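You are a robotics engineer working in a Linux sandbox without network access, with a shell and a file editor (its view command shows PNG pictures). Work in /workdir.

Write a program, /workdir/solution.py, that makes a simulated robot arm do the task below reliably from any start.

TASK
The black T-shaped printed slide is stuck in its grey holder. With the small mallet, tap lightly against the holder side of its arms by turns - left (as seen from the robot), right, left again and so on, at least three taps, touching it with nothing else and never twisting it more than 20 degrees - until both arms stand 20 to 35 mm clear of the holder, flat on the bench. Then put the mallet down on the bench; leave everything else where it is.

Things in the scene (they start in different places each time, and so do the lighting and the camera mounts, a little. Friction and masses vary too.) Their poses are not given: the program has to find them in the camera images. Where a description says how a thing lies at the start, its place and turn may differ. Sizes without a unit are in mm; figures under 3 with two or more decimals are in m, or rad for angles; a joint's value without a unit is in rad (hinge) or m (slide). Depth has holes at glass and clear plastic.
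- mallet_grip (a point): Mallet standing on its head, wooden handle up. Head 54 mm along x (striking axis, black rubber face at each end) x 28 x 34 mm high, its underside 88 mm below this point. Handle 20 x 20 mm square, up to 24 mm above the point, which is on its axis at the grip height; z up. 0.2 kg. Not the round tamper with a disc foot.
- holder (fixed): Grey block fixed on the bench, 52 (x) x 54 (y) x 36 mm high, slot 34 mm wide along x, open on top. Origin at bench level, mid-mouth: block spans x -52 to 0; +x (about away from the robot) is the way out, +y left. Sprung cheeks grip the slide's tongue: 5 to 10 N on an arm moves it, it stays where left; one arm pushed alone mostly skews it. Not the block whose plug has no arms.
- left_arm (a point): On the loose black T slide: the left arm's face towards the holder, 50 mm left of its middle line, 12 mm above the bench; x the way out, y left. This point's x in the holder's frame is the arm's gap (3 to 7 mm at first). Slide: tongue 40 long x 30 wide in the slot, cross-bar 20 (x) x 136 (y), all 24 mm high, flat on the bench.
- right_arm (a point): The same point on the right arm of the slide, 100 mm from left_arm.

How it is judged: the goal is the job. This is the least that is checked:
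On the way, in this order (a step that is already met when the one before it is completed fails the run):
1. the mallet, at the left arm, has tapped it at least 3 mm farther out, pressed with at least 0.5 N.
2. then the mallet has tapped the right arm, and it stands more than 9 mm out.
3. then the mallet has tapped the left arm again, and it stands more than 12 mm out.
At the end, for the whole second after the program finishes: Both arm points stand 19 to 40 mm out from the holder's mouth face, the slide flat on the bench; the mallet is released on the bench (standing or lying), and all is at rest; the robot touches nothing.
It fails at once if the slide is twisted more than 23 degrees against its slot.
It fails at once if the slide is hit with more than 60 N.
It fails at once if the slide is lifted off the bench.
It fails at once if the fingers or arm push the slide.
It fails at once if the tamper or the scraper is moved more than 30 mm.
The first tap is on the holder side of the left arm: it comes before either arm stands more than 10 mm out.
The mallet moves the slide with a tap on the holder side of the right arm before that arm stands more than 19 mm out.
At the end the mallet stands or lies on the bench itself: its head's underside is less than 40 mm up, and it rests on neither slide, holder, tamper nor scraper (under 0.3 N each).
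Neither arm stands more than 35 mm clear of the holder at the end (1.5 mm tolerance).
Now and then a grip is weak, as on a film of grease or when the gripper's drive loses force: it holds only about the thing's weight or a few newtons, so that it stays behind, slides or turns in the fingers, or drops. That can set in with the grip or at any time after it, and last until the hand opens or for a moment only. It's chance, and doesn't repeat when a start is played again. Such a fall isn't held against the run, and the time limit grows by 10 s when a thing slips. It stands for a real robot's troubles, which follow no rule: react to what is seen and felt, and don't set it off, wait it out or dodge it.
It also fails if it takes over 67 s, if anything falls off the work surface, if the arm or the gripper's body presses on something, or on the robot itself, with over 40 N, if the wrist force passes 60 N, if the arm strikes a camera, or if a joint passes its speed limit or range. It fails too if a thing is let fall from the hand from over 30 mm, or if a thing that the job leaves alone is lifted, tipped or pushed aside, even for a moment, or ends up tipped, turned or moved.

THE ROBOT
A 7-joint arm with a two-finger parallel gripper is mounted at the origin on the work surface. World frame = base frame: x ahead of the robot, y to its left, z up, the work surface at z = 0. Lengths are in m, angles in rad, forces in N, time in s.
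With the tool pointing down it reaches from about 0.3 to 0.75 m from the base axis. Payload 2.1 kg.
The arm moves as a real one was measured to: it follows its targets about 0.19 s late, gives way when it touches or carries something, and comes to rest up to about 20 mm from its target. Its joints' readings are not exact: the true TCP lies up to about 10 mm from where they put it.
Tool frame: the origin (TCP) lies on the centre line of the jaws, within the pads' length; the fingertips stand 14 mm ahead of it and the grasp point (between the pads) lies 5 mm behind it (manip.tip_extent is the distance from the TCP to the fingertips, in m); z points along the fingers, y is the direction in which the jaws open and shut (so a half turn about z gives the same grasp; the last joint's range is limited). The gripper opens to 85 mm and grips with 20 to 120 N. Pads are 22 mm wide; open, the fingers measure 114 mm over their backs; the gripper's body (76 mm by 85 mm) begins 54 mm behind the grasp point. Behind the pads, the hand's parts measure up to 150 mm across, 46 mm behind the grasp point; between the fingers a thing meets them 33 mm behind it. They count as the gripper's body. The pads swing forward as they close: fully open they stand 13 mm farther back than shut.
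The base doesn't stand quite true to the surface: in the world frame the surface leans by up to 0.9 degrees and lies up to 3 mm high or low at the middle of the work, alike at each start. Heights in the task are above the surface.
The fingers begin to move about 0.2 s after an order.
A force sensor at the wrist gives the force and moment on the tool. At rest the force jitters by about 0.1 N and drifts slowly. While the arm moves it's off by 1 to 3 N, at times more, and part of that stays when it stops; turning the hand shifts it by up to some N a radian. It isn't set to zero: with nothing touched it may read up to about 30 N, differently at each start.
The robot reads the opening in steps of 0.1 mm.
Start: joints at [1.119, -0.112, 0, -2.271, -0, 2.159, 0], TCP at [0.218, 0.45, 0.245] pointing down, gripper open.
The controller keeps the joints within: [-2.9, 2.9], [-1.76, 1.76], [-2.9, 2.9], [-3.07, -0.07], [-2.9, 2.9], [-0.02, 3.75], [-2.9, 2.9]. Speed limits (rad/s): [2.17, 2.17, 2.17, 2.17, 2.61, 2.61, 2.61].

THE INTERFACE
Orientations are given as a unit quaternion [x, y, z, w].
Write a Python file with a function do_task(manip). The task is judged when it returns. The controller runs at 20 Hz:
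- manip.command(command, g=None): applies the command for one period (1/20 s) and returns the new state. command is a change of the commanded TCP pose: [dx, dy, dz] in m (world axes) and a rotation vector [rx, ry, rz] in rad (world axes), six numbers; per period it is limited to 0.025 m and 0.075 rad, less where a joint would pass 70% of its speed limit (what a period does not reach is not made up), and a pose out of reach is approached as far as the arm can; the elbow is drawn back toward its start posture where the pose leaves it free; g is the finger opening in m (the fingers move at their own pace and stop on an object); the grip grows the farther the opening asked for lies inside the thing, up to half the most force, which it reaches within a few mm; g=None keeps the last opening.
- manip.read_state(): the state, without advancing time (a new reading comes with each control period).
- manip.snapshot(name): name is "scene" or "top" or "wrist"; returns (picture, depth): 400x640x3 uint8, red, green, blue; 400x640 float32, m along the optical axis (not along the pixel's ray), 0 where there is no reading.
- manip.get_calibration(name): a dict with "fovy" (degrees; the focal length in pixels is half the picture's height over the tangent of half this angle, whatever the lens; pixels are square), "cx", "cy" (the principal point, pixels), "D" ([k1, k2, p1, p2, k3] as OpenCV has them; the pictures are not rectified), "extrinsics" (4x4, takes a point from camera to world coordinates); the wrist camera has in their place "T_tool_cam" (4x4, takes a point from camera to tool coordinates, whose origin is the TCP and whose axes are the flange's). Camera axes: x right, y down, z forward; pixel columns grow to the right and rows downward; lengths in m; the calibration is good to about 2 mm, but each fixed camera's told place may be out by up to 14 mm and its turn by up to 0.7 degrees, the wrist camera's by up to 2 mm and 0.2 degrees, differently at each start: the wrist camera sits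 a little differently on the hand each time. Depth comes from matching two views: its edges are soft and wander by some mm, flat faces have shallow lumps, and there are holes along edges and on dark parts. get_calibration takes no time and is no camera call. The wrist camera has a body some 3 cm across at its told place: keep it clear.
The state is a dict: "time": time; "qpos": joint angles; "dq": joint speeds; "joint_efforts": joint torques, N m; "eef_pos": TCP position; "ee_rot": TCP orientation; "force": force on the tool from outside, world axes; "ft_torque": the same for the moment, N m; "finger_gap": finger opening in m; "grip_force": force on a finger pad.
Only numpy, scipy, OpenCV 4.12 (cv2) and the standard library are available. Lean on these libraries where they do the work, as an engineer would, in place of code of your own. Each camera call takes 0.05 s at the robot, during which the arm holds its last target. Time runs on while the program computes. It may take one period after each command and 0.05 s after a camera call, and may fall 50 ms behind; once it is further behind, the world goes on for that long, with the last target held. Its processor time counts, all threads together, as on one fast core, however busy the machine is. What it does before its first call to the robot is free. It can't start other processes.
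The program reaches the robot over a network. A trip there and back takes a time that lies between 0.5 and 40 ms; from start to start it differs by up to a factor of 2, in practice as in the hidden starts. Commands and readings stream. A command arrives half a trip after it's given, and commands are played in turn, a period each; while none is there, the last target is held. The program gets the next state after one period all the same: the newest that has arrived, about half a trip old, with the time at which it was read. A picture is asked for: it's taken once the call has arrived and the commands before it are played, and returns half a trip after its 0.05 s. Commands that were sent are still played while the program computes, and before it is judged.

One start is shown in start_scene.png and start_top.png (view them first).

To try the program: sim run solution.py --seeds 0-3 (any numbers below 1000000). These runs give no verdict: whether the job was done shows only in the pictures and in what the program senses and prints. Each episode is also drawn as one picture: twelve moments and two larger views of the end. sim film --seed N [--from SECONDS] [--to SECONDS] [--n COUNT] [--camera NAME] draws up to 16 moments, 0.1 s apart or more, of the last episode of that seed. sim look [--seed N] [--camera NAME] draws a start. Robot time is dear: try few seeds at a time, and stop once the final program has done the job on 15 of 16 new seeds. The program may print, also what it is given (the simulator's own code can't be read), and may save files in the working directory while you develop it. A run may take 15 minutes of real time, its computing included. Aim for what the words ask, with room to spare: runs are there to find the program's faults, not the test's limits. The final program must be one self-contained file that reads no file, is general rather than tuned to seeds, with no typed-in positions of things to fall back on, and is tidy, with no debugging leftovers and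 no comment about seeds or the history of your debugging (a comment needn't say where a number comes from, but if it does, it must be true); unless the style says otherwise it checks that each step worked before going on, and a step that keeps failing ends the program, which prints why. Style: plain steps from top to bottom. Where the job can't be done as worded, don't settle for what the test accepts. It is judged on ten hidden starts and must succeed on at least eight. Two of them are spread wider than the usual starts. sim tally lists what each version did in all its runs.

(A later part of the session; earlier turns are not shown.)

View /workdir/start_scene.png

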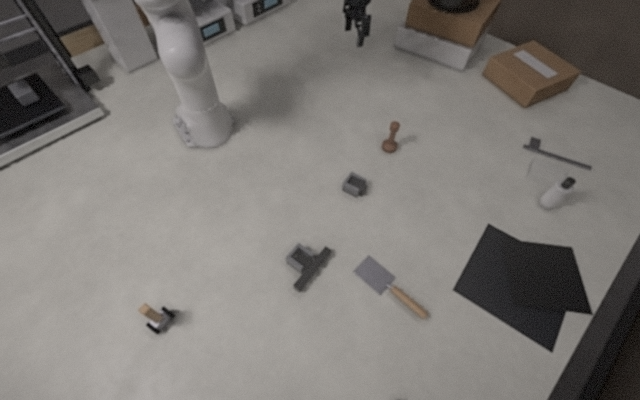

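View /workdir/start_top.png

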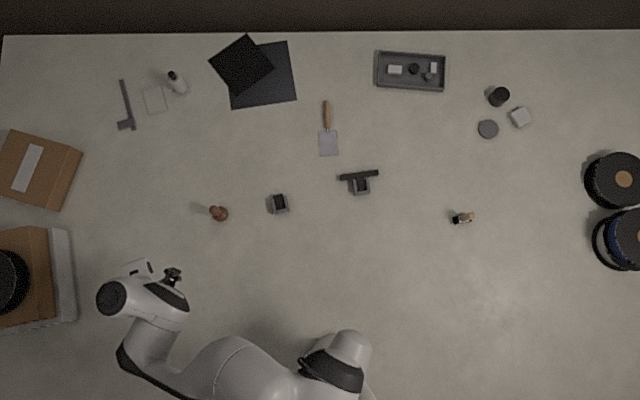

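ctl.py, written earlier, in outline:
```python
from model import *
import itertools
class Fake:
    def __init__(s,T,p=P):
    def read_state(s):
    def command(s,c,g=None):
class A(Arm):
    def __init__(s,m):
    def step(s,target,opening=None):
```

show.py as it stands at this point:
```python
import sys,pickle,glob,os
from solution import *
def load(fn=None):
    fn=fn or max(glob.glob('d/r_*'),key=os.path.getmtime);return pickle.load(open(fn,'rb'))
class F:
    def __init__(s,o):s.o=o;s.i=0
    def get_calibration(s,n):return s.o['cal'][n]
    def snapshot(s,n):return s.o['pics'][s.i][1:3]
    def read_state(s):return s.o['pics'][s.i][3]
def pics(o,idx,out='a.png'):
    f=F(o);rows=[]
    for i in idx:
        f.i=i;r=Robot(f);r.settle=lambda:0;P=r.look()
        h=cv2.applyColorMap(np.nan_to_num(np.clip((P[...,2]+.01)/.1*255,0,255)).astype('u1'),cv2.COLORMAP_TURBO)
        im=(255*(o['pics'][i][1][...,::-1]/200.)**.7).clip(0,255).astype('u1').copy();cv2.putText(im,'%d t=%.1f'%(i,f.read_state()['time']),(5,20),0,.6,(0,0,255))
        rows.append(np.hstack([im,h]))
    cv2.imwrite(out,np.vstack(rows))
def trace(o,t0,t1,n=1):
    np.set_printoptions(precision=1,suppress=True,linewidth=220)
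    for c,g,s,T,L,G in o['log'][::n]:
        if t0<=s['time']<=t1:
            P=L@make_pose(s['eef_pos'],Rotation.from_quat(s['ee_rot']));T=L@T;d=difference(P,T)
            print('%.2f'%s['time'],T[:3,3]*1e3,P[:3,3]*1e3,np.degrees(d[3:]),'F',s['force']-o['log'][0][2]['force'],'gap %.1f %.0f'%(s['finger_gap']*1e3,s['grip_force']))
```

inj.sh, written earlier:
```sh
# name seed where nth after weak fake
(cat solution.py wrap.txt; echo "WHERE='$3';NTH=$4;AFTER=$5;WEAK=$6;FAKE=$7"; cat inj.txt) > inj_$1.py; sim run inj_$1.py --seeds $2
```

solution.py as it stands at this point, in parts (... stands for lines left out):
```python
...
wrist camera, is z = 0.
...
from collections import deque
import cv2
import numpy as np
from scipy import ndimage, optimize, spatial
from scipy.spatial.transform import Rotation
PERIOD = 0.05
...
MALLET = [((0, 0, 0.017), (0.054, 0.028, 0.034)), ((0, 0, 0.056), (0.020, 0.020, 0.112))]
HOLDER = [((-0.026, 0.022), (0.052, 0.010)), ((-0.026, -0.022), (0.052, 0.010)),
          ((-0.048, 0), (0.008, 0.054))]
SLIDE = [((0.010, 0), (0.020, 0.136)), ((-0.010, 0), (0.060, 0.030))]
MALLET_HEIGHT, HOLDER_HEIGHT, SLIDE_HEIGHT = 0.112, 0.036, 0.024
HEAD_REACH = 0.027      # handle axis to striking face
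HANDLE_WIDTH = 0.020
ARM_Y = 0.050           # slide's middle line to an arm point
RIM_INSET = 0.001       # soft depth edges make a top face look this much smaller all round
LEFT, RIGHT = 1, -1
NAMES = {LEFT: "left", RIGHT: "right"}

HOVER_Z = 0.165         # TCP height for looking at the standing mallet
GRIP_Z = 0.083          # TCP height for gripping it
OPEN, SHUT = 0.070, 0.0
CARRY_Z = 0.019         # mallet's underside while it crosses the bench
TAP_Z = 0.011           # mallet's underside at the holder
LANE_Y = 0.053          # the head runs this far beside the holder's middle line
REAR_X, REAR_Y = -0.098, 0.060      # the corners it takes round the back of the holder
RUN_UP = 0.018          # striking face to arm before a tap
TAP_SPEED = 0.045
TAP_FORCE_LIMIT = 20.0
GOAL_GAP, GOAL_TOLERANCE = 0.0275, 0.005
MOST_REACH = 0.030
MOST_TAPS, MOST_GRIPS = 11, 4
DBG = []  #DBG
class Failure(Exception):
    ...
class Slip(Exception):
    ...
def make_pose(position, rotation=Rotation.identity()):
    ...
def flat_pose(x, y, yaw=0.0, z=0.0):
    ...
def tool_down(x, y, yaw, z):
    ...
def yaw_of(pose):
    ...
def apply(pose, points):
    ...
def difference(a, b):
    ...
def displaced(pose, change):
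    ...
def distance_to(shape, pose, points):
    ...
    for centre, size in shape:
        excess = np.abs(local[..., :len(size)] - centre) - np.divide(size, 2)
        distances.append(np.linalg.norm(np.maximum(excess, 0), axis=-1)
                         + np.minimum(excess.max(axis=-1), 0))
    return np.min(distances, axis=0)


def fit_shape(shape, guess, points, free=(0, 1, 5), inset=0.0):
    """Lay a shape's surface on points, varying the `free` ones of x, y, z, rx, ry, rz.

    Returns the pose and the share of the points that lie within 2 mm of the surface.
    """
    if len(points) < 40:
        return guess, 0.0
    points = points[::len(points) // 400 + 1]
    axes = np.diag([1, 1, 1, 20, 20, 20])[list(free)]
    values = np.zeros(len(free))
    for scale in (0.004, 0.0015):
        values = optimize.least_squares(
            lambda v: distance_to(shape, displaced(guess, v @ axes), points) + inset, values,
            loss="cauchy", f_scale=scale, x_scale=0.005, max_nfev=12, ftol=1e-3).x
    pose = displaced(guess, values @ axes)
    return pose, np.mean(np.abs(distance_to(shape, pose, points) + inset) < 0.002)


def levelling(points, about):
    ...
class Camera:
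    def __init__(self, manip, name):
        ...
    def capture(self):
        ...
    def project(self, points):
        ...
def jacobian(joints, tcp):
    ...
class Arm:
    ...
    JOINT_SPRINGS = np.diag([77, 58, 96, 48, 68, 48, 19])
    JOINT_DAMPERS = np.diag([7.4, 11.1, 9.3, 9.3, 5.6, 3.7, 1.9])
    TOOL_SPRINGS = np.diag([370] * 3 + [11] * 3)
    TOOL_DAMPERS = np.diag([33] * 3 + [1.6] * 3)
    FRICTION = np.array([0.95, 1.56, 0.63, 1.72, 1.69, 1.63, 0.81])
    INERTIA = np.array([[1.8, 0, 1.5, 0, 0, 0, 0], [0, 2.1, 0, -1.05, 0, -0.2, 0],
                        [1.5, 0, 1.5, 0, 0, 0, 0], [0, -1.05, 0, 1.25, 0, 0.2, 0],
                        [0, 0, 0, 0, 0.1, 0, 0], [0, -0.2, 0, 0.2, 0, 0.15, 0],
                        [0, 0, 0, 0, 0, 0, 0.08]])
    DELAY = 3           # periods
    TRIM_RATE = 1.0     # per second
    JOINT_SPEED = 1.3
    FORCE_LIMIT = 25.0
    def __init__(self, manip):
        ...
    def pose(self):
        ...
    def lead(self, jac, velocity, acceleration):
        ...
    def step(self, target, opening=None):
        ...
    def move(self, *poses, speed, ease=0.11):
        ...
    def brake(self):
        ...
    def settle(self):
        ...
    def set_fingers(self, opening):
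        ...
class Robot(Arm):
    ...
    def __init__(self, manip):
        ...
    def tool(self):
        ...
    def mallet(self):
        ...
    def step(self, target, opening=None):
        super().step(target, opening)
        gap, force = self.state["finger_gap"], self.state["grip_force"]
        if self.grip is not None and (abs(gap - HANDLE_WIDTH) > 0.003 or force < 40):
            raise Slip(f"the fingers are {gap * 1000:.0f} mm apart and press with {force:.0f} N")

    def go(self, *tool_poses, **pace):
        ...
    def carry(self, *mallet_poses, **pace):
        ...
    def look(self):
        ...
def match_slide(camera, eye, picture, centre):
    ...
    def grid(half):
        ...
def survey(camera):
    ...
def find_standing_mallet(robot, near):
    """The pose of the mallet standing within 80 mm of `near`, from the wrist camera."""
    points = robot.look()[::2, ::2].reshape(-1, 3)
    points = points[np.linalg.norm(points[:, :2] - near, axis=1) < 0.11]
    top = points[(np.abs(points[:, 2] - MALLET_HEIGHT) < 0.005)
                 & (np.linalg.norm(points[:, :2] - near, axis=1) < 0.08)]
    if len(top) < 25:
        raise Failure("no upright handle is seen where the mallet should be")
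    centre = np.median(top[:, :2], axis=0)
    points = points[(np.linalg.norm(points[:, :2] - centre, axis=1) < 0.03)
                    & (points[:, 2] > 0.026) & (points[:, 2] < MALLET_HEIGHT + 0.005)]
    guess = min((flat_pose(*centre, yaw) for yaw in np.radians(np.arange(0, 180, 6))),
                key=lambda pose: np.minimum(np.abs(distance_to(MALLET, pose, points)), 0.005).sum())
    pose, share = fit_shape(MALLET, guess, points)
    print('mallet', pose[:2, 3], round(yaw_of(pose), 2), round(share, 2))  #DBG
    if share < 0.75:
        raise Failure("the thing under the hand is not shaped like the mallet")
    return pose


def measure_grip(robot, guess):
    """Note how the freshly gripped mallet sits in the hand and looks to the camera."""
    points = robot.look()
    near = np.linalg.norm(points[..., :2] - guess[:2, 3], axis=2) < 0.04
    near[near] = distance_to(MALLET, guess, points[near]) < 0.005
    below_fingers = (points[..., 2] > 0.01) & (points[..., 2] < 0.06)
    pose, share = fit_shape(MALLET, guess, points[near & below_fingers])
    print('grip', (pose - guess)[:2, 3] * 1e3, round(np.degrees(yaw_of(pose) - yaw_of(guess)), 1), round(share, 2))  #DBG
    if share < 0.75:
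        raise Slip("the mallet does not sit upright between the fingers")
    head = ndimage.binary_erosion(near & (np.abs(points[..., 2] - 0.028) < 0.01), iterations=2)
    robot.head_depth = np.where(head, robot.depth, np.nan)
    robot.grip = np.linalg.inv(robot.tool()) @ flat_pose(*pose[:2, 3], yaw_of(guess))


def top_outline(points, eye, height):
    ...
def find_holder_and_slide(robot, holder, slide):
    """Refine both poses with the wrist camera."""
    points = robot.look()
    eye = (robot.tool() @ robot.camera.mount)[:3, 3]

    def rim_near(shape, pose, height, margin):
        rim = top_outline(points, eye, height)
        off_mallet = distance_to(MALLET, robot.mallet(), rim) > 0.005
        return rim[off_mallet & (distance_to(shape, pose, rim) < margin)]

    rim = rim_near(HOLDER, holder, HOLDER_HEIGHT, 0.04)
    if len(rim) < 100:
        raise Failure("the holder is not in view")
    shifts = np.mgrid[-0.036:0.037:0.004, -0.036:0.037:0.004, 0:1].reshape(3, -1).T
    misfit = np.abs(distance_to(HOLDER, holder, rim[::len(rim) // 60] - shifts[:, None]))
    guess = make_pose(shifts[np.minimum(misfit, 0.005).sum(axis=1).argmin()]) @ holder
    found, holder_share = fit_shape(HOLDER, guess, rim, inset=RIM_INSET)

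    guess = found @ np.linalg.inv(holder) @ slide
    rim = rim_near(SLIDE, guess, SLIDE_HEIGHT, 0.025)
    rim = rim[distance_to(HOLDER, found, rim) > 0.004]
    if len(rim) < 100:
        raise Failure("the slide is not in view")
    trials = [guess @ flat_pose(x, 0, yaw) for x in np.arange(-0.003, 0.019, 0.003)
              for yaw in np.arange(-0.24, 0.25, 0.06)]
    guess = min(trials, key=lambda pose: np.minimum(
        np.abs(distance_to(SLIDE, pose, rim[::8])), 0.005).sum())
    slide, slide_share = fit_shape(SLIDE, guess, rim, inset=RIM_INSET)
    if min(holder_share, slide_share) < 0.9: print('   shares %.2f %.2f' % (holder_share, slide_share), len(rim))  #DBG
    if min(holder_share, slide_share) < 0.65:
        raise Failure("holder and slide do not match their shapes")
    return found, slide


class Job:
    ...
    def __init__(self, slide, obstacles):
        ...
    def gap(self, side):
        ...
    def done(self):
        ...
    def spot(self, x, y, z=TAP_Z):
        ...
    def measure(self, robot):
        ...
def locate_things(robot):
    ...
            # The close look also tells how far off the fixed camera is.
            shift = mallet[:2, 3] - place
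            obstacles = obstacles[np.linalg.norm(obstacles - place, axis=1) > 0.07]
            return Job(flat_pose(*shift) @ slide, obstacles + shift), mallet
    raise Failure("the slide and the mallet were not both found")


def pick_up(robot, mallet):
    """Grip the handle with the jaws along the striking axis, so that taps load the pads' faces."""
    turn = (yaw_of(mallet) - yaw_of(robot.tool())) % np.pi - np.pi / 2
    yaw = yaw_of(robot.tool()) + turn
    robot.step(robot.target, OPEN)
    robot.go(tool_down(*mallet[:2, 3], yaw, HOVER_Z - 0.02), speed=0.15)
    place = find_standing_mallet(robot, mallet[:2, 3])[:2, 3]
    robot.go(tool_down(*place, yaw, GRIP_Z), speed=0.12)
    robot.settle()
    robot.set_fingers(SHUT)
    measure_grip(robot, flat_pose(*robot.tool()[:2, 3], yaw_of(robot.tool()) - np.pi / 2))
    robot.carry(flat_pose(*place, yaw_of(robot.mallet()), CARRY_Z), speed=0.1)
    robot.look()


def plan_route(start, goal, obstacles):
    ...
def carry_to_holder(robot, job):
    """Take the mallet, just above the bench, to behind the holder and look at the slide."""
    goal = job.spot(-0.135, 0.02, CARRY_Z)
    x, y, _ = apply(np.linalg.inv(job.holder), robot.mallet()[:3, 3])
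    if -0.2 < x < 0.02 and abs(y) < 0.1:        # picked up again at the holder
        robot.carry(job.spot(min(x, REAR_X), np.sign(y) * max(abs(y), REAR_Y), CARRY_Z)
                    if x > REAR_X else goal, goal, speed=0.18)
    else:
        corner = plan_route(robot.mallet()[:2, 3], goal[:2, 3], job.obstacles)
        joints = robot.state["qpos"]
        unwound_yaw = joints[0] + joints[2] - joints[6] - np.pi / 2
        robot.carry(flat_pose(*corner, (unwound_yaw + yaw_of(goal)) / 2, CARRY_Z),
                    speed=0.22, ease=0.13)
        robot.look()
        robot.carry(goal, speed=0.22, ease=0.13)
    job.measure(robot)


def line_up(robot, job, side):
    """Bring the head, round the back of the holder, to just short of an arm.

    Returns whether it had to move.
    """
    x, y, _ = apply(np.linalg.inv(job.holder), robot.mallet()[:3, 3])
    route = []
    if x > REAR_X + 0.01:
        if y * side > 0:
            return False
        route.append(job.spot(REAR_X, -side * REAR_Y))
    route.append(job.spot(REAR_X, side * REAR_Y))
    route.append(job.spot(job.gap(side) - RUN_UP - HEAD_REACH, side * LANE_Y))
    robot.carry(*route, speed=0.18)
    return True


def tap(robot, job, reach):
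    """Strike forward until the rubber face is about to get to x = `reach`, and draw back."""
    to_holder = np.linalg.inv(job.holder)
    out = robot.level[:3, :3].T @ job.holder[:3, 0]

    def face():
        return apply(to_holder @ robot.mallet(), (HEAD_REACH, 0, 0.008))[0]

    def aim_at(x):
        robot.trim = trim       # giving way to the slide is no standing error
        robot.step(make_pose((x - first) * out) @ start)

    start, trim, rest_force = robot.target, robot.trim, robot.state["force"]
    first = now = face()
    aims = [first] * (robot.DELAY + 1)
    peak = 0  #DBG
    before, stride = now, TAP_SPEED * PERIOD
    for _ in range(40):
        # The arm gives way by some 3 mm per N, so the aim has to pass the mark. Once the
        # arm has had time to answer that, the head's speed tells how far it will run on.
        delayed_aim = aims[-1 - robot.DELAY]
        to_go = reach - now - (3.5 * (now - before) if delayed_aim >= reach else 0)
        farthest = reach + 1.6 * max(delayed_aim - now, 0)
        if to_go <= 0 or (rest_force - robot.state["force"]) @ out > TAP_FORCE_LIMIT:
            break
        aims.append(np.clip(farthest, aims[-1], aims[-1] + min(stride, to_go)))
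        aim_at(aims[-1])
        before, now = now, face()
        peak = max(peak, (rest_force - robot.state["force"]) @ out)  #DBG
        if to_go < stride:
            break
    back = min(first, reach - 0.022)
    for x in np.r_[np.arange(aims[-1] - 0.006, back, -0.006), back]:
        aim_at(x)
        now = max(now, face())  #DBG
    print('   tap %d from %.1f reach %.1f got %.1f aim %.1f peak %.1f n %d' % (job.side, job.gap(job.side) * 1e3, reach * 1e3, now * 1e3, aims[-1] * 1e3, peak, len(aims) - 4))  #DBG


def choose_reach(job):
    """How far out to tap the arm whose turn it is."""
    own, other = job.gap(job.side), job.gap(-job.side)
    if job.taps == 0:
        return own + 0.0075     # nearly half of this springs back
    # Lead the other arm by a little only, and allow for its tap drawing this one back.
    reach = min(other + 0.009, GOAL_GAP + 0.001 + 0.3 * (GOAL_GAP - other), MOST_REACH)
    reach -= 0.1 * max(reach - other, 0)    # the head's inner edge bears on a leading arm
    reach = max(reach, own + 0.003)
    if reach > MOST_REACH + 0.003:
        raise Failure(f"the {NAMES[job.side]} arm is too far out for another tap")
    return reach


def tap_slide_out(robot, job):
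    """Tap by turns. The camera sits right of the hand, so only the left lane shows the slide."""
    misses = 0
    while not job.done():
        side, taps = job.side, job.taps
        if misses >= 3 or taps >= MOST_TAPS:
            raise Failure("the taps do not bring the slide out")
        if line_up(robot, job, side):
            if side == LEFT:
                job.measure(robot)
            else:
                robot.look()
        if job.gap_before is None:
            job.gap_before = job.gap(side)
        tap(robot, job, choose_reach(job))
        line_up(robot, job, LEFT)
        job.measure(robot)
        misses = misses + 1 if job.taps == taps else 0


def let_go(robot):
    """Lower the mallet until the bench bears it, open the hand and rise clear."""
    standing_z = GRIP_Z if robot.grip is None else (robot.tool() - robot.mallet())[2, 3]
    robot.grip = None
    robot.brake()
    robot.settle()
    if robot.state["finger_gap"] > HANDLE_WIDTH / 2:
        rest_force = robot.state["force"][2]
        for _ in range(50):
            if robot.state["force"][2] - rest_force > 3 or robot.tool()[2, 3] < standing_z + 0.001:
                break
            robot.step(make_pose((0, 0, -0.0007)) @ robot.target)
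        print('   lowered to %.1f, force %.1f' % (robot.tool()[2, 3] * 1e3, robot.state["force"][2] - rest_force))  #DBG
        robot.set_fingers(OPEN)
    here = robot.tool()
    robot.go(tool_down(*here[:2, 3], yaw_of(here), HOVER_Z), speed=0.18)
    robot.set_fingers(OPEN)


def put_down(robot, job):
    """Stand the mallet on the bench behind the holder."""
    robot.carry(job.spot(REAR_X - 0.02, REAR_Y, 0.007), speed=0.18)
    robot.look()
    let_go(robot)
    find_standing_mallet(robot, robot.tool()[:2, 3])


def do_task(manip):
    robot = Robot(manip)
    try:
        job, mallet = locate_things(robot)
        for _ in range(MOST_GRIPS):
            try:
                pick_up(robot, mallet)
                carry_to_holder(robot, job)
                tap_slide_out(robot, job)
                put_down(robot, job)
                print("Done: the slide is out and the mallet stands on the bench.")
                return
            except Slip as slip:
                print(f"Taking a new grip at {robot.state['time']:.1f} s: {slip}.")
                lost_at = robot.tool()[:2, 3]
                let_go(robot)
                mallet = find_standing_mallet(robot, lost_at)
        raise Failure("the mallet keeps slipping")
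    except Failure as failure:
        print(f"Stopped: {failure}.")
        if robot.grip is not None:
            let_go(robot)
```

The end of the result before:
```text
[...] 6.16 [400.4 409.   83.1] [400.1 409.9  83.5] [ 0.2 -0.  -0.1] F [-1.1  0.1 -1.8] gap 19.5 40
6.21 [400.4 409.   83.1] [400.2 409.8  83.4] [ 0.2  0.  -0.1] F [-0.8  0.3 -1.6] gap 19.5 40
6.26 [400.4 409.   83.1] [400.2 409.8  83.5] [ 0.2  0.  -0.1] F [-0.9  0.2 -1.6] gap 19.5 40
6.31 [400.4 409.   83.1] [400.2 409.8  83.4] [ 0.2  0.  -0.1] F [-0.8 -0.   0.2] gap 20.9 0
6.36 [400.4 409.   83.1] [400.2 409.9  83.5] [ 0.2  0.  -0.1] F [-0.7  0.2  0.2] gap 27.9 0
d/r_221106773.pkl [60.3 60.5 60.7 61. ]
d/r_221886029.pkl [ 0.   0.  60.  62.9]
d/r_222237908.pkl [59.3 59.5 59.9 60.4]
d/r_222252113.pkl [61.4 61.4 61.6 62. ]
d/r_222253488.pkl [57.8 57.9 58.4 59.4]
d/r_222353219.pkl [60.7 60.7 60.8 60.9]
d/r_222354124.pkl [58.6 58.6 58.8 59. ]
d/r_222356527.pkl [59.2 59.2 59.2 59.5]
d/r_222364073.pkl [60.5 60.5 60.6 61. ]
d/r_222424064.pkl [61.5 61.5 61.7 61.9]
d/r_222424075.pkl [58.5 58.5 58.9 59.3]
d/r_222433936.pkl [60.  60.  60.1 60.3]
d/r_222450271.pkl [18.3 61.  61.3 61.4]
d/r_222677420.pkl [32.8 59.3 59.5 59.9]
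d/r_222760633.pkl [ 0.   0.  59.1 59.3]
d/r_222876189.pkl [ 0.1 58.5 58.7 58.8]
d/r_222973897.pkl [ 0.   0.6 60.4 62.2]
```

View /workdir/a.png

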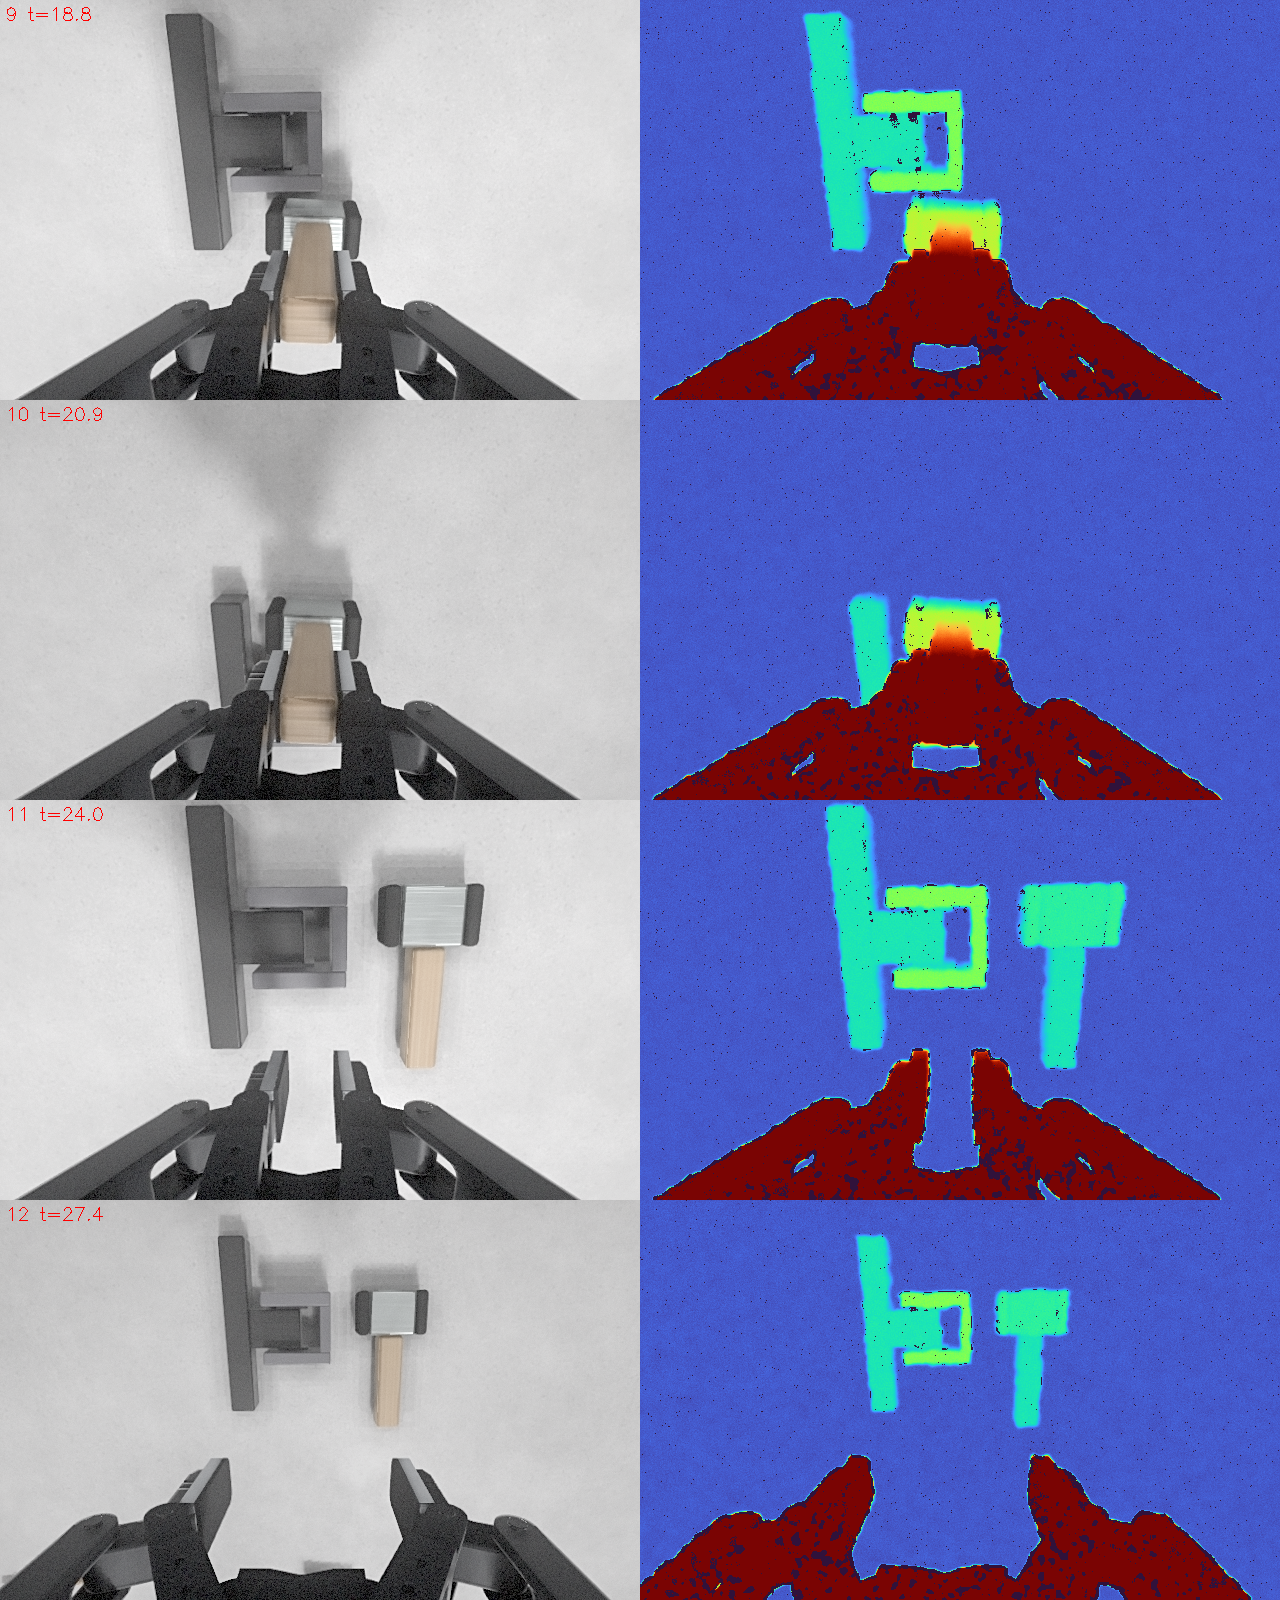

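```bash
cd /workdir; cat > tapsim3.py <<'E'
from ctl import *
from multiprocessing import Pool
import copy
H=flat_pose(.58,.09,-.35);W=lambda x,y,z=.092:H@tool_down(x,y,np.pi/2,z)
f0=Fake(W(-.1,.06));a0=Arm(f0);a0.move(W(-.04,.052),speed=.18);a0.settle()
def sim_tap(Fs,dist,c0,v,pred,gain,extra,gmin,frac,ks=1200):
    a=copy.deepcopy(a0);f=a.manip
    out=H[:3,0];face=lambda T:(apply(T,(0,0,.075))-H[:3,3])@out+.027
    st=dict(x=c0+.0015,F=0,t=0,mx=0)
    m=f.m;run=m.run
    def run2(qd,n=10):
        for k in range(5):
            Fs_,E=kin(m.q);x=face(E);pen=x-st['x'];F=max(pen,0)*ks
            if F>Fs:st['x']=x-Fs/ks;F=Fs
            st['t']+=.01*(F>0);st['mx']=max(st['mx'],x)
            p=P.copy();p[15:22]+=J_at(Fs_,apply(E,(0,0,.075)))[:3].T@(-F*out);m.p=p;run(qd,2)
    m.run=run2
    reach=c0+dist;start=a.target;before=now=x0=face(a.pose());aims=[x0]*4;trim=a.trim.copy();stride=v*.05
    def aim(x):a.trim=trim;a.step(make_pose((x-x0)*out)@start)
    for c in range(40):
        give=aims[-4]-now
        to_go=reach-now-(pred*(now-before) if give>gmin else 1.0*(now-before))
        if to_go<=0:break
        aims.append(np.clip(reach+extra+gain*max(give,0),aims[-1],aims[-1]+(min(stride,to_go+.0005) if frac else stride)))
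        aim(aims[-1]);before,now=now,face(a.pose())
    back=min(x0,reach-.022)
    for x in np.r_[np.arange(aims[-1]-.006,back,-.006),back]:aim(x)
    return (st['mx']-reach)*1e3,st['t']
C=((1.5,.011,.004),(1.5,.004,.005),(3,.007,.003),(5,.0075,.003),(6.5,.0075,.004),(6.5,.0075,.002),(9,.0075,.005),(13,.0075,.004),(6.5,.014,.004),(3,.014,.003))
def ev(p):return p,np.array([sim_tap(*c,*p) for c in C])
if __name__=='__main__':
  G=list(itertools.product((.035,.045),(3,4),(1.3,1.6),(0,.002),(.006,.008,.010),(0,1)))
  R=Pool(4).map(ev,G)
  R.sort(key=lambda t:np.ptp(t[1][:,0])+4*t[1][:,1].mean())
  for p,r in R[:14]:print(p,' '.join('%4.1f/%.1f'%tuple(x) for x in r))
E
OMP_NUM_THREADS=1 python3 tapsim3.py
```

```text
(0.035, 4, 1.3, 0, 0.006, 0)  0.2/0.5 -0.8/0.2 -0.4/0.6 -1.3/0.5 -1.7/0.6 -1.6/0.6 -1.5/0.5 -1.7/0.6  0.5/0.9 -0.6/0.6
(0.035, 4, 1.3, 0, 0.006, 1)  0.2/0.5 -0.8/0.2 -0.4/0.6 -1.3/0.5 -1.7/0.6 -1.6/0.6 -1.5/0.5 -1.7/0.6  0.5/0.9 -0.6/0.6
(0.045, 4, 1.3, 0, 0.008, 1)  0.9/0.6 -0.6/0.2 -0.3/0.6  1.0/0.8 -1.2/0.6 -1.1/0.5  0.3/0.8 -1.2/0.6  0.8/0.7  0.9/0.6
(0.045, 4, 1.3, 0, 0.01, 1)  0.9/0.6 -0.6/0.2 -0.3/0.6  1.0/0.8 -1.2/0.6 -1.1/0.5  0.3/0.8 -1.2/0.6  0.8/0.7  0.9/0.6
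(0.045, 4, 1.3, 0, 0.006, 1)  0.9/0.6 -0.6/0.2 -0.3/0.6 -1.5/0.6 -1.2/0.6 -1.1/0.5 -1.4/0.6 -1.2/0.6  0.8/0.7  0.3/0.5
(0.045, 4, 1.3, 0.002, 0.006, 1)  1.2/0.5  0.7/0.2  2.3/0.6  0.4/0.5 -0.3/0.6 -0.0/0.6 -0.3/0.5 -0.4/0.6  0.8/0.7  1.2/0.5
(0.045, 3, 1.3, 0.002, 0.006, 1)  1.2/0.5  0.7/0.2  2.3/0.6  0.4/0.5 -0.3/0.6 -0.0/0.6 -0.3/0.5 -0.4/0.6  2.2/0.7  1.2/0.5
(0.045, 3, 1.3, 0.002, 0.006, 0)  1.2/0.5  0.7/0.2  2.3/0.6  0.4/0.5 -0.3/0.6 -0.0/0.6 -0.3/0.5 -0.4/0.6  2.6/0.7  1.2/0.5
(0.045, 4, 1.3, 0.002, 0.006, 0)  1.2/0.5  0.7/0.2  2.3/0.6  0.4/0.5 -0.3/0.6 -0.0/0.6 -0.3/0.5 -0.4/0.6  2.6/0.7  1.2/0.5
(0.035, 3, 1.3, 0, 0.006, 1)  0.2/0.5 -0.8/0.2 -0.4/0.6 -1.3/0.5 -1.7/0.6 -1.6/0.6 -1.5/0.5 -1.7/0.6  1.1/0.9  0.9/0.7
(0.045, 4, 1.6, 0, 0.006, 1)  1.9/0.6 -0.6/0.2  0.8/0.6 -0.9/0.6 -1.0/0.6 -0.9/0.5 -1.0/0.6 -1.0/0.6  0.8/0.7  1.2/0.5
(0.045, 3, 1.6, 0, 0.006, 1)  1.9/0.6 -0.6/0.2  0.8/0.6 -0.9/0.6 -1.0/0.6 -0.9/0.5 -1.0/0.6 -1.0/0.6  2.2/0.7  1.2/0.5
(0.035, 4, 1.6, 0, 0.006, 1)  1.7/0.5 -0.6/0.2  2.0/0.5 -0.4/0.6 -1.2/0.6 -1.2/0.5 -1.0/0.6 -1.2/0.6  0.5/0.9 -0.6/0.6
(0.035, 4, 1.6, 0, 0.006, 0)  1.7/0.5 -0.6/0.2  2.0/0.5 -0.4/0.6 -0.9/0.6 -1.2/0.5 -1.0/0.6 -0.9/0.6  0.5/0.9 -0.6/0.6
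```

```bash
cd /workdir; python3 - <<'E'
s=open('solution.py').read()
a=s.index("    for _ in range(40):\n        # The arm gives");b=s.index("    back = min(first")
s=s[:a]+'''    for _ in range(40):
        # The arm gives way by some 3 mm per N, so the aim has to pass the mark,
        # and once wound up like that it runs on for several periods.
        give = max(aims[-1 - robot.DELAY] - now, 0)
        mark = reach + springback * give
        to_go = mark - now - (3.5 if give > 0.009 else 1.0) * (now - before)
        if to_go <= 0 or (rest_force - robot.state["force"]) @ out > TAP_FORCE_LIMIT:
            break
        stride = min(TAP_SPEED * PERIOD, to_go + 0.0005)
        aims.append(np.clip(mark + 0.002 + 1.3 * give, aims[-1], aims[-1] + stride))
        aim_at(aims[-1])
        before, now = now, face()
        peak = max(peak, (rest_force - robot.state["force"]) @ out)  #DBG
'''+s[b:]
s=s.replace("    before, stride = now, TAP_SPEED * PERIOD\n","").replace("first = now = face()","first = before = now = face()")
s=s.replace('''def tap(robot, job, reach):
    """Strike forward until the rubber face is about to get to x = `reach`, and draw back."""
''','''def tap(robot, job):
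    """Strike the arm whose turn it is with the rubber face, and draw back at once."""
    reach = choose_reach(job)
    springback = 0 if job.taps else 0.22    # deep in the slot, the cheeks undo a tap's skew
''').replace("tap(robot, job, choose_reach(job))","tap(robot, job)").replace("return own + 0.0075     # nearly half of this springs back","return own + 0.005")
a=s.index("def choose_reach");b=s.index("def tap_slide_out");cr=s[a:b];s=s[:a]+s[b:];s=s.replace("def tap(robot, job):",cr+"def tap(robot, job):")
s=s.replace("or force < 40)","or force < FIRM_GRIP)").replace("OPEN, SHUT = 0.070, 0.0\n","OPEN, SHUT = 0.070, 0.0\nFIRM_GRIP = 50.0        # a sound grip presses with about 60 N\n")
s=s.replace('''def measure_grip(''','''def find_lying_mallet(robot, job):
    """The pose of the mallet lying on a side or on a rubber face, from the wrist camera."""
    points = robot.look()[::2, ::2]
    loose = (points[..., 2] > 0.012) & (points[..., 2] < 0.06)
    loose[loose] = np.minimum(distance_to(HOLDER, job.holder, points[loose]),
                              distance_to(SLIDE, job.slide, points[loose])) > 0.006
    labels, _ = ndimage.label(ndimage.binary_closing(loose))
    fits = [(None, 0.0)]
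    for label in np.flatnonzero(np.bincount(labels[loose & (labels > 0)], minlength=1) > 250):
        cloud = points[loose & (labels == label)]
        (x, y), size, _ = cv2.minAreaRect(cloud[:, :2].astype(np.float32))
        if abs(max(size) - MALLET_HEIGHT) > 0.02:
            continue
        trials = [flat_pose(x, y, yaw, height) @ make_pose(
                      (-MALLET_HEIGHT / 2, 0, 0), Rotation.from_euler("zy", [roll, np.pi / 2]))
                  for yaw in np.radians(np.arange(0, 360, 8))
                  for roll, height in ((np.pi / 2, 0.014), (0, HEAD_REACH))]
        fits.append(fit_shape(MALLET, best_trial(MALLET, trials, cloud), cloud, free=range(6)))
    pose, share = max(fits, key=lambda fit: fit[1])
    print('lying', pose, share)  #DBG
    if share < 0.7:
        raise Failure("the dropped mallet is not to be seen")
    return pose


def measure_grip(''')
s=s.replace('''def fit_shape(''','''def best_trial(shape, poses, points):
    """Of several poses of a shape, the one whose surface the points lie closest to."""
    points = points[::len(points) // 150 + 1]
    return min(poses, key=lambda pose: np.minimum(
        np.abs(distance_to(shape, pose, points)), 0.005).sum())


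def fit_shape(''')
s=s.replace('''    guess = min((flat_pose(*centre, yaw) for yaw in np.radians(np.arange(0, 180, 6))),
                key=lambda pose: np.minimum(np.abs(distance_to(MALLET, pose, points)), 0.005).sum())
    pose, share = fit_shape(MALLET, guess, points)
''','''    trials = [flat_pose(*centre, yaw) for yaw in np.radians(np.arange(0, 180, 6))]
    pose, share = fit_shape(MALLET, best_trial(MALLET, trials, points), points)
''')
s=s.replace('''    guess = min(trials, key=lambda pose: np.minimum(
        np.abs(distance_to(SLIDE, pose, rim[::8])), 0.005).sum())
    slide, slide_share = fit_shape(SLIDE, guess, rim, inset=RIM_INSET)
''','''    slide, slide_share = fit_shape(SLIDE, best_trial(SLIDE, trials, rim), rim, inset=RIM_INSET)
''')
s=s.replace('''    turn = (yaw_of(mallet) - yaw_of(robot.tool())) % np.pi - np.pi / 2
    yaw = yaw_of(robot.tool()) + turn
''','''    yaw = nearest_grasp_yaw(robot, yaw_of(mallet) + np.pi / 2)
''')
s=s.replace('''def pick_up(''','''def nearest_grasp_yaw(robot, yaw):
    """`yaw` or its opposite: the nearer one that leaves the last joint well in range."""
    now = yaw_of(robot.tool())
    turn = (yaw - now + np.pi / 2) % np.pi - np.pi / 2
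    last_joint = robot.state["qpos"][6] - turn
    return now + turn + (np.sign(last_joint) * np.pi if abs(last_joint) > 2.65 else 0)


def pick_up(''')
s=s.replace('''def put_down(''','''def stand_up(robot, lying):
    """Take the lying mallet with the hand tilted 45 degrees, and turn it onto its head."""
    along = lying[:3, 2] * (1, 1, 0) / np.linalg.norm(lying[:2, 2])
    across = np.cross(along, (0, 0, 1))     # turning about this raises the handle
    yaw = nearest_grasp_yaw(robot, np.arctan2(along[1], along[0]))
    x, y, z = apply(lying, (0, 0, GRIP_Z))
    grasp = displaced(tool_down(x, y, yaw, max(z - 0.003, 0.021)), np.r_[0, 0, 0, -across * np.pi / 4])
    robot.go(tool_down(x, y, yaw, HOVER_Z), speed=0.25)
    robot.step(robot.target, 0.05)
    robot.go(grasp @ make_pose((0, 0, -0.06)), speed=0.2)
    robot.go(grasp, speed=0.12)
    robot.settle()
    robot.set_fingers(SHUT)
    robot.grip = np.linalg.inv(robot.tool()) @ lying
    spot = apply(lying, (0, 0, 0.017))[:2]
    upright = flat_pose(*spot, yaw_of(displaced(lying, np.r_[0, 0, 0, across * np.pi / 2])))
    robot.carry(make_pose((0, 0, 0.05)) @ lying, speed=0.2)
    robot.carry(make_pose((0, 0, 0.05)) @ upright, speed=0.2)
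    robot.carry(make_pose((0, 0, 0.008)) @ upright, speed=0.12)
    let_go(robot)
    return spot


def find_again(robot, job, lost_at):
    """Find the mallet after a slip, and stand it up if it has fallen over."""
    try:
        return find_standing_mallet(robot, lost_at)
    except Failure:
        robot.go(tool_down(*lost_at, yaw_of(robot.tool()), HOVER_Z + 0.07), speed=0.25)
        lying = find_lying_mallet(robot, job)
    print("The mallet has fallen over: standing it up.")
    return find_standing_mallet(robot, stand_up(robot, lying))


def put_down(''')
s=s.replace('''        for _ in range(MOST_GRIPS):
            try:
''','''        lost_at = None
        for _ in range(MOST_GRIPS):
            try:
                if lost_at is not None:
                    mallet = find_again(robot, job, lost_at)
''').replace('''                let_go(robot)
                mallet = find_standing_mallet(robot, lost_at)
''','''                let_go(robot)
''')
s=s.replace('''speed=0.18)
    robot.set_fingers(OPEN)
''','''speed=0.18)
    if robot.state["finger_gap"] < OPEN - 0.005:
        robot.set_fingers(OPEN)
''')
open('solution.py','w').write(s)
E
sh inj.sh b 13 line_up 4 1.2 0.0203 1
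```

```text
seed 13: ran (54.17 s, 1.15 s of it while the program computed)
  peaks (forces smoothed over 0.04 s; joint_speed as a share of its limit): {'wrist_N': 7.52, 'joint_speed': 0.39}
  printed:
    mallet [ 0.4727 -0.3133] 0.42 0.93
    mallet [ 0.4729 -0.3136] 0.42 0.96
    grip [-2.1359  0.7336] 1.1 0.96
       t 12.5 L 6.8 R 5.9 head [-133.1    6.6   17.4]
       t 14.0 L 6.0 R 5.7 head [-35.6  52.2   8.4]
       tap 1 from 6.0 reach 11.0 got 17.6 aim 30.3 peak 4.0 n 18
       t 15.8 L 14.7 R 14.8 head [-46.5  51.    9.9]
    Tap 1, left: the arms stand 14.7 and 14.8 mm out.
       tap -1 from 14.8 reach 22.8 got 24.6 aim 36.6 peak 3.0 n 16
    INJECT 20.3417
    Taking a new grip at 21.4 s: the head has moved in the wrist camera's view.
       lowered to 83.0, force -0.0
    mallet [ 0.5449 -0.0965] 2.97 0.86
    mallet [ 0.546  -0.0959] -0.15 0.91
    grip [-0.7023  2.1015] -0.4 0.96
       t 30.7 L 15.6 R 23.5 head [-137.7   22.6   19.5]
    Tap 2, right: the arms stand 15.6 and 23.5 mm out.
       t 32.2 L 15.0 R 23.6 head [-26.7  55.1   8.1]
       tap 1 from 15.0 reach 29.1 got 31.4 aim 42.1 peak 3.2 n 19
       t 34.0 L 29.9 R 15.2 head [-35.4  52.9  11. ]
    Tap 3, left: the arms stand 29.9 and 15.2 mm out.
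    Taking a new grip at 34.2 s: the fingers are 20 mm apart and press with 33 N.
       lowered to 88.2, force 12.9
    mallet [ 0.5383 -0.0975] 2.95 0.84
    mallet [ 0.5388 -0.0968] 2.95 0.86
    grip [-1.0824  2.6565] 0.2 0.94
       t 42.9 L 31.6 R 15.5 head [-137.2   19.6   19.7]
       tap -1 from 15.5 reach 27.3 got 29.7 aim 36.0 peak 1.2 n 17
       t 48.2 L 24.1 R 27.5 head [-12.4  53.6   6.2]
    Tap 4, right: the arms stand 24.1 and 27.5 mm out.
       lowered to 82.9, force -0.1
    mallet [ 0.4573 -0.0748] 2.91 0.95
    Done: the slide is out and the mallet stands on the bench.
    (np.float64(1.0), np.float64(14.1)) d/r_223211937.pkl end 52.7583
seed 13 drawn, picture: /workdir/pics/film_26_13.png
1 run
```

```bash
cd /workdir; cat > t8.py <<'E'
from show import *
np.set_printoptions(precision=1,suppress=True,linewidth=200)
rows=[]
for fn in sorted(glob.glob('d/r_*'))[5:]:
    o=load(fn);L=o['log'];T=np.array([l[3][:3,3] for l in L]);d=np.diff(T,axis=0)
    for i in range(10,len(d)-9):
        if abs(np.linalg.norm(d[i])-.006)<1e-5 and abs(np.linalg.norm(d[i-1])-.006)>1e-4 and L[i][5] is not None and L[i+8][5] is not None and abs(np.linalg.norm(d[i+1])-.006)<1e-5:
            u=-d[i]/.006;G=L[i][5]
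            F=np.array([apply(make_pose(l[2]['eef_pos'],Rotation.from_quat(l[2]['ee_rot']))@G,(0,0,.008))@u for l in L[i-8:i+8]])*1e3
            A=np.array([apply(l[3]@G,(0,0,.008))@u for l in L[i-8:i+8]])*1e3
            rows.append([F[8]-F[7],F[7]-F[6],A[8]-A[5],A[5]-F[8],F[8:].max()-F[8]])
R=np.array(rows);R=R[np.argsort(R[:,3])];print(R[::2])
for name,m in (('hi',R[:,3]>6),('lo',R[:,3]<=6)):
  for cols in ([0],[2],[0,2],[0,1,2],[0,2,3]):
    k=np.linalg.lstsq(R[m][:,cols],R[m,4],rcond=None)[0];print(name,cols,k.round(2).tolist(),(R[m][:,cols]@k-R[m,4]).std().round(2))
E
python3 t8.py
```

```text
[[ 1.8  1.9  3.9 -1.8  1. ]
 [ 1.3  1.7  3.4 -0.9  0.5]
 [ 0.8  1.6  3.3 -0.8  0.2]
 [-0.2  0.8  1.9 -0.4  0.3]
 [ 0.8  1.5  3.1  0.   0.1]
 [ 1.8  1.7  5.7  0.1  2.3]
 [ 1.8  1.9  3.7  0.4  1.1]
 [ 1.2  1.8  4.2  0.5  0.9]
 [ 1.   1.6  2.6  0.7  0. ]
 [ 1.7  1.7  6.8  1.1  2.9]
 [ 0.4  1.3  2.2  2.6  0.1]
 [ 1.5  1.2  5.8  3.5  3.1]
 [ 0.4  0.2  5.5  4.6  0.4]
 [ 1.3  1.   6.4  4.8  3.4]
 [ 1.3  1.   6.7  5.2  3.6]
 [ 0.4  0.7  4.7  5.6  1.8]
 [ 0.2 -0.1  3.9  5.6  1.3]
 [ 1.6  1.2  6.4  5.9  3.4]
 [ 1.7  1.3  6.7  6.   3.6]
 [ 1.8  1.3  6.5  6.2  3.6]
 [ 2.   1.6  6.7  6.4  4.6]
 [ 1.4  1.   6.8  6.6  3.4]
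 [ 1.8  1.4  6.4  6.8  4.1]
 [ 1.2  1.   5.6  7.2  2.1]
 [ 1.6  1.2  6.7  7.3  3.6]
 [ 2.1  1.4  6.7  7.5  4.6]
 [ 1.8  1.3  6.8  7.8  4.5]
 [ 1.7  1.4  6.5  8.3  4.1]
 [ 1.1  1.2  5.4  8.3  3.3]
 [ 1.7  1.4  4.8  8.9  2.1]]
hi [0] [2.22] 0.51
hi [2] [0.56] 0.49
hi [0, 2] [1.06, 0.3] 0.42
hi [0, 1, 2] [1.07, -0.02, 0.3] 0.42
hi [0, 2, 3] [1.02, 0.38, -0.07] 0.41
lo [0] [1.5] 0.99
lo [2] [0.38] 0.91
lo [0, 2] [0.57, 0.24] 0.88
lo [0, 1, 2] [1.66, -1.43, 0.35] 0.52
lo [0, 2, 3] [1.09, -0.03, 0.31] 0.58
```

```bash
cd /workdir; python3 - <<'E'
s=open('solution.py').read()
s=s.replace('''        # The arm gives way by some 3 mm per N, so the aim has to pass the mark,
        # and once wound up like that it runs on for several periods.
''','''        # The arm gives way by 2 to 3 mm per N, so the aim has to pass the mark. After the
        # stroke is called off, the head runs on with the commands still under way.
''')
s=s.replace('''        give = max(aims[-1 - robot.DELAY] - now, 0)
        mark = reach + springback * give
        to_go = mark - now - (3.5 if give > 0.009 else 1.0) * (now - before)
''','''        under_way = aims[-1] - aims[-1 - robot.DELAY]
        give = max(aims[-1] - under_way - now, 0)
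        mark = reach + springback * give
        to_go = mark - now - (now - before) - 0.3 * under_way * min(give / 0.007, 1)
''').replace("return own + 0.005","return own + 0.006")
open('solution.py','w').write(s)
E
sh inj.sh b 16 line_up 3 0.45 0.0203 1; sh inj.sh d 17 carry_to_holder 1 0.1 0.021 1
```

```text
seed 16: ran (65.33 s, 0.82 s of it while the program computed)
  peaks (forces smoothed over 0.04 s; joint_speed as a share of its limit): {'wrist_N': 8.84, 'joint_speed': 0.56}
  printed:
    mallet [ 0.3811 -0.3046] 1.22 0.96
    mallet [ 0.3816 -0.3039] 1.21 0.97
    grip [0.3714 0.56  ] 0.7 0.96
    Taking a new grip at 7.7 s: the fingers are 20 mm apart and press with 24 N.
       lowered to 82.5, force 0.0
    mallet [ 0.3811 -0.3054] 1.23 0.96
    mallet [ 0.3823 -0.3041] 1.24 0.96
    grip [ 0.5197 -0.5398] 0.3 0.97
       t 18.0 L 5.7 R 5.6 head [-133.    20.    17.7]
       t 19.5 L 4.0 R 5.3 head [-40.4  50.9   7.6]
       tap 1 from 4.0 reach 10.0 got 15.0 aim 30.3 peak 3.9 n 21
       t 21.3 L 10.5 R 12.1 head [-45.   48.9  10. ]
    Tap 1, left: the arms stand 10.5 and 12.1 mm out.
    INJECT 21.7417
    Taking a new grip at 23.7 s: the head has moved in the wrist camera's view.
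       lowered to 84.2, force -0.3
    lying [[ 0.9951  0.0005 -0.0992  0.5438]
     [-0.0992  0.0112 -0.995  -0.2356]
     [ 0.0006  0.9999  0.0112  0.0125]
     [ 0.      0.      0.      1.    ]] 0.9619289340101523
    The mallet has fallen over: standing it up.
       lowered to 88.5, force 5.9
    mallet [ 0.5355 -0.2575] 3.0 0.92
    mallet [ 0.5375 -0.2569] -0.11 0.95
    grip [0.2784 1.9256] 0.9 0.95
       t 44.8 L 12.0 R 11.8 head [-135.6   24.3   18.3]
       tap -1 from 11.8 reach 20.1 got 22.1 aim 36.2 peak 4.5 n 20
       t 50.2 L 13.5 R 16.5 head [-34.   49.5   6.7]
    Tap 2, right: the arms stand 13.5 and 16.5 mm out.
       tap 1 from 13.5 reach 24.6 got 27.1 aim 39.3 peak 4.5 n 21
       t 52.0 L 25.7 R 17.7 head [-37.1  51.2   9.2]
    Tap 3, left: the arms stand 25.7 and 17.7 mm out.
       tap -1 from 17.7 reach 28.7 got 27.9 aim 37.2 peak 2.6 n 18
       t 58.1 L 21.6 R 25.3 head [-17.7  52.3   5.9]
    Tap 4, right: the arms stand 21.6 and 25.3 mm out.
       tap 1 from 21.6 reach 28.8 got 28.4 aim 35.5 peak 2.3 n 13
       t 59.5 L 26.3 R 23.0 head [-20.5  53.9   7.1]
    Tap 5, left: the arms stand 26.3 and 23.0 mm out.
       lowered to 83.3, force -0.0
    mallet [ 0.5281 -0.2013] -0.12 0.95
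    Done: the slide is out and the mallet stands on the bench.
    (np.float64(1.0), np.float64(48.5)) d/r_223334978.pkl end 63.9
seed 16 drawn, picture: /workdir/pics/film_27_16.png
1 run
seed 17: ran (47.65 s, 0.68 s of it while the program computed)
  peaks (forces smoothed over 0.04 s; joint_speed as a share of its limit): {'wrist_N': 8.26, 'joint_speed': 0.41}
  printed:
    mallet [ 0.4704 -0.2491] 0.61 0.95
    mallet [ 0.4702 -0.2466] 0.6 0.95
    grip [0.379  0.7168] -0.1 0.96
    INJECT 9.5083
    Taking a new grip at 11.5 s: the head has moved in the wrist camera's view.
       lowered to 87.5, force 3.0
    mallet [ 0.4227 -0.2513] 1.9 0.95
    mallet [ 0.4232 -0.2501] 1.92 0.96
    grip [1.9158 1.5012] -0.2 0.97
       t 23.6 L 2.7 R 1.8 head [-135.4    7.6   15.8]
       t 25.1 L 2.0 R 2.0 head [-42.3  50.9   8.3]
       tap 1 from 2.0 reach 8.0 got 12.1 aim 22.3 peak 4.5 n 18
       t 27.0 L 10.0 R 9.5 head [-45.8  47.1   9.2]
    Tap 1, left: the arms stand 10.0 and 9.5 mm out.
       tap -1 from 9.5 reach 18.1 got 20.1 aim 30.7 peak 4.3 n 18
       t 32.9 L 15.5 R 15.4 head [-31.5  52.2   7.8]
    Tap 2, right: the arms stand 15.5 and 15.4 mm out.
       tap 1 from 15.5 reach 23.5 got 25.4 aim 38.2 peak 3.6 n 20
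       t 34.7 L 24.1 R 15.7 head [-39.3  51.    9.1]
    Tap 3, left: the arms stand 24.1 and 15.7 mm out.
       tap -1 from 15.7 reach 29.0 got 28.8 aim 37.4 peak 2.9 n 18
       t 40.7 L 18.5 R 26.8 head [-17.3  51.8   7.8]
    Tap 4, right: the arms stand 18.5 and 26.8 mm out.
       tap 1 from 18.5 reach 28.5 got 28.3 aim 37.1 peak 2.0 n 13
       t 42.0 L 27.2 R 23.0 head [-27.5  52.2   8.2]
    Tap 5, left: the arms stand 27.2 and 23.0 mm out.
       lowered to 82.4, force 0.3
    mallet [0.4192 0.2362] 2.98 0.95
    Done: the slide is out and the mallet stands on the bench.
    (np.float64(1.0), np.float64(55.5)) d/r_223399665.pkl end 46.2583
seed 17 drawn, picture: /workdir/pics/film_28_17.png
1 run
```

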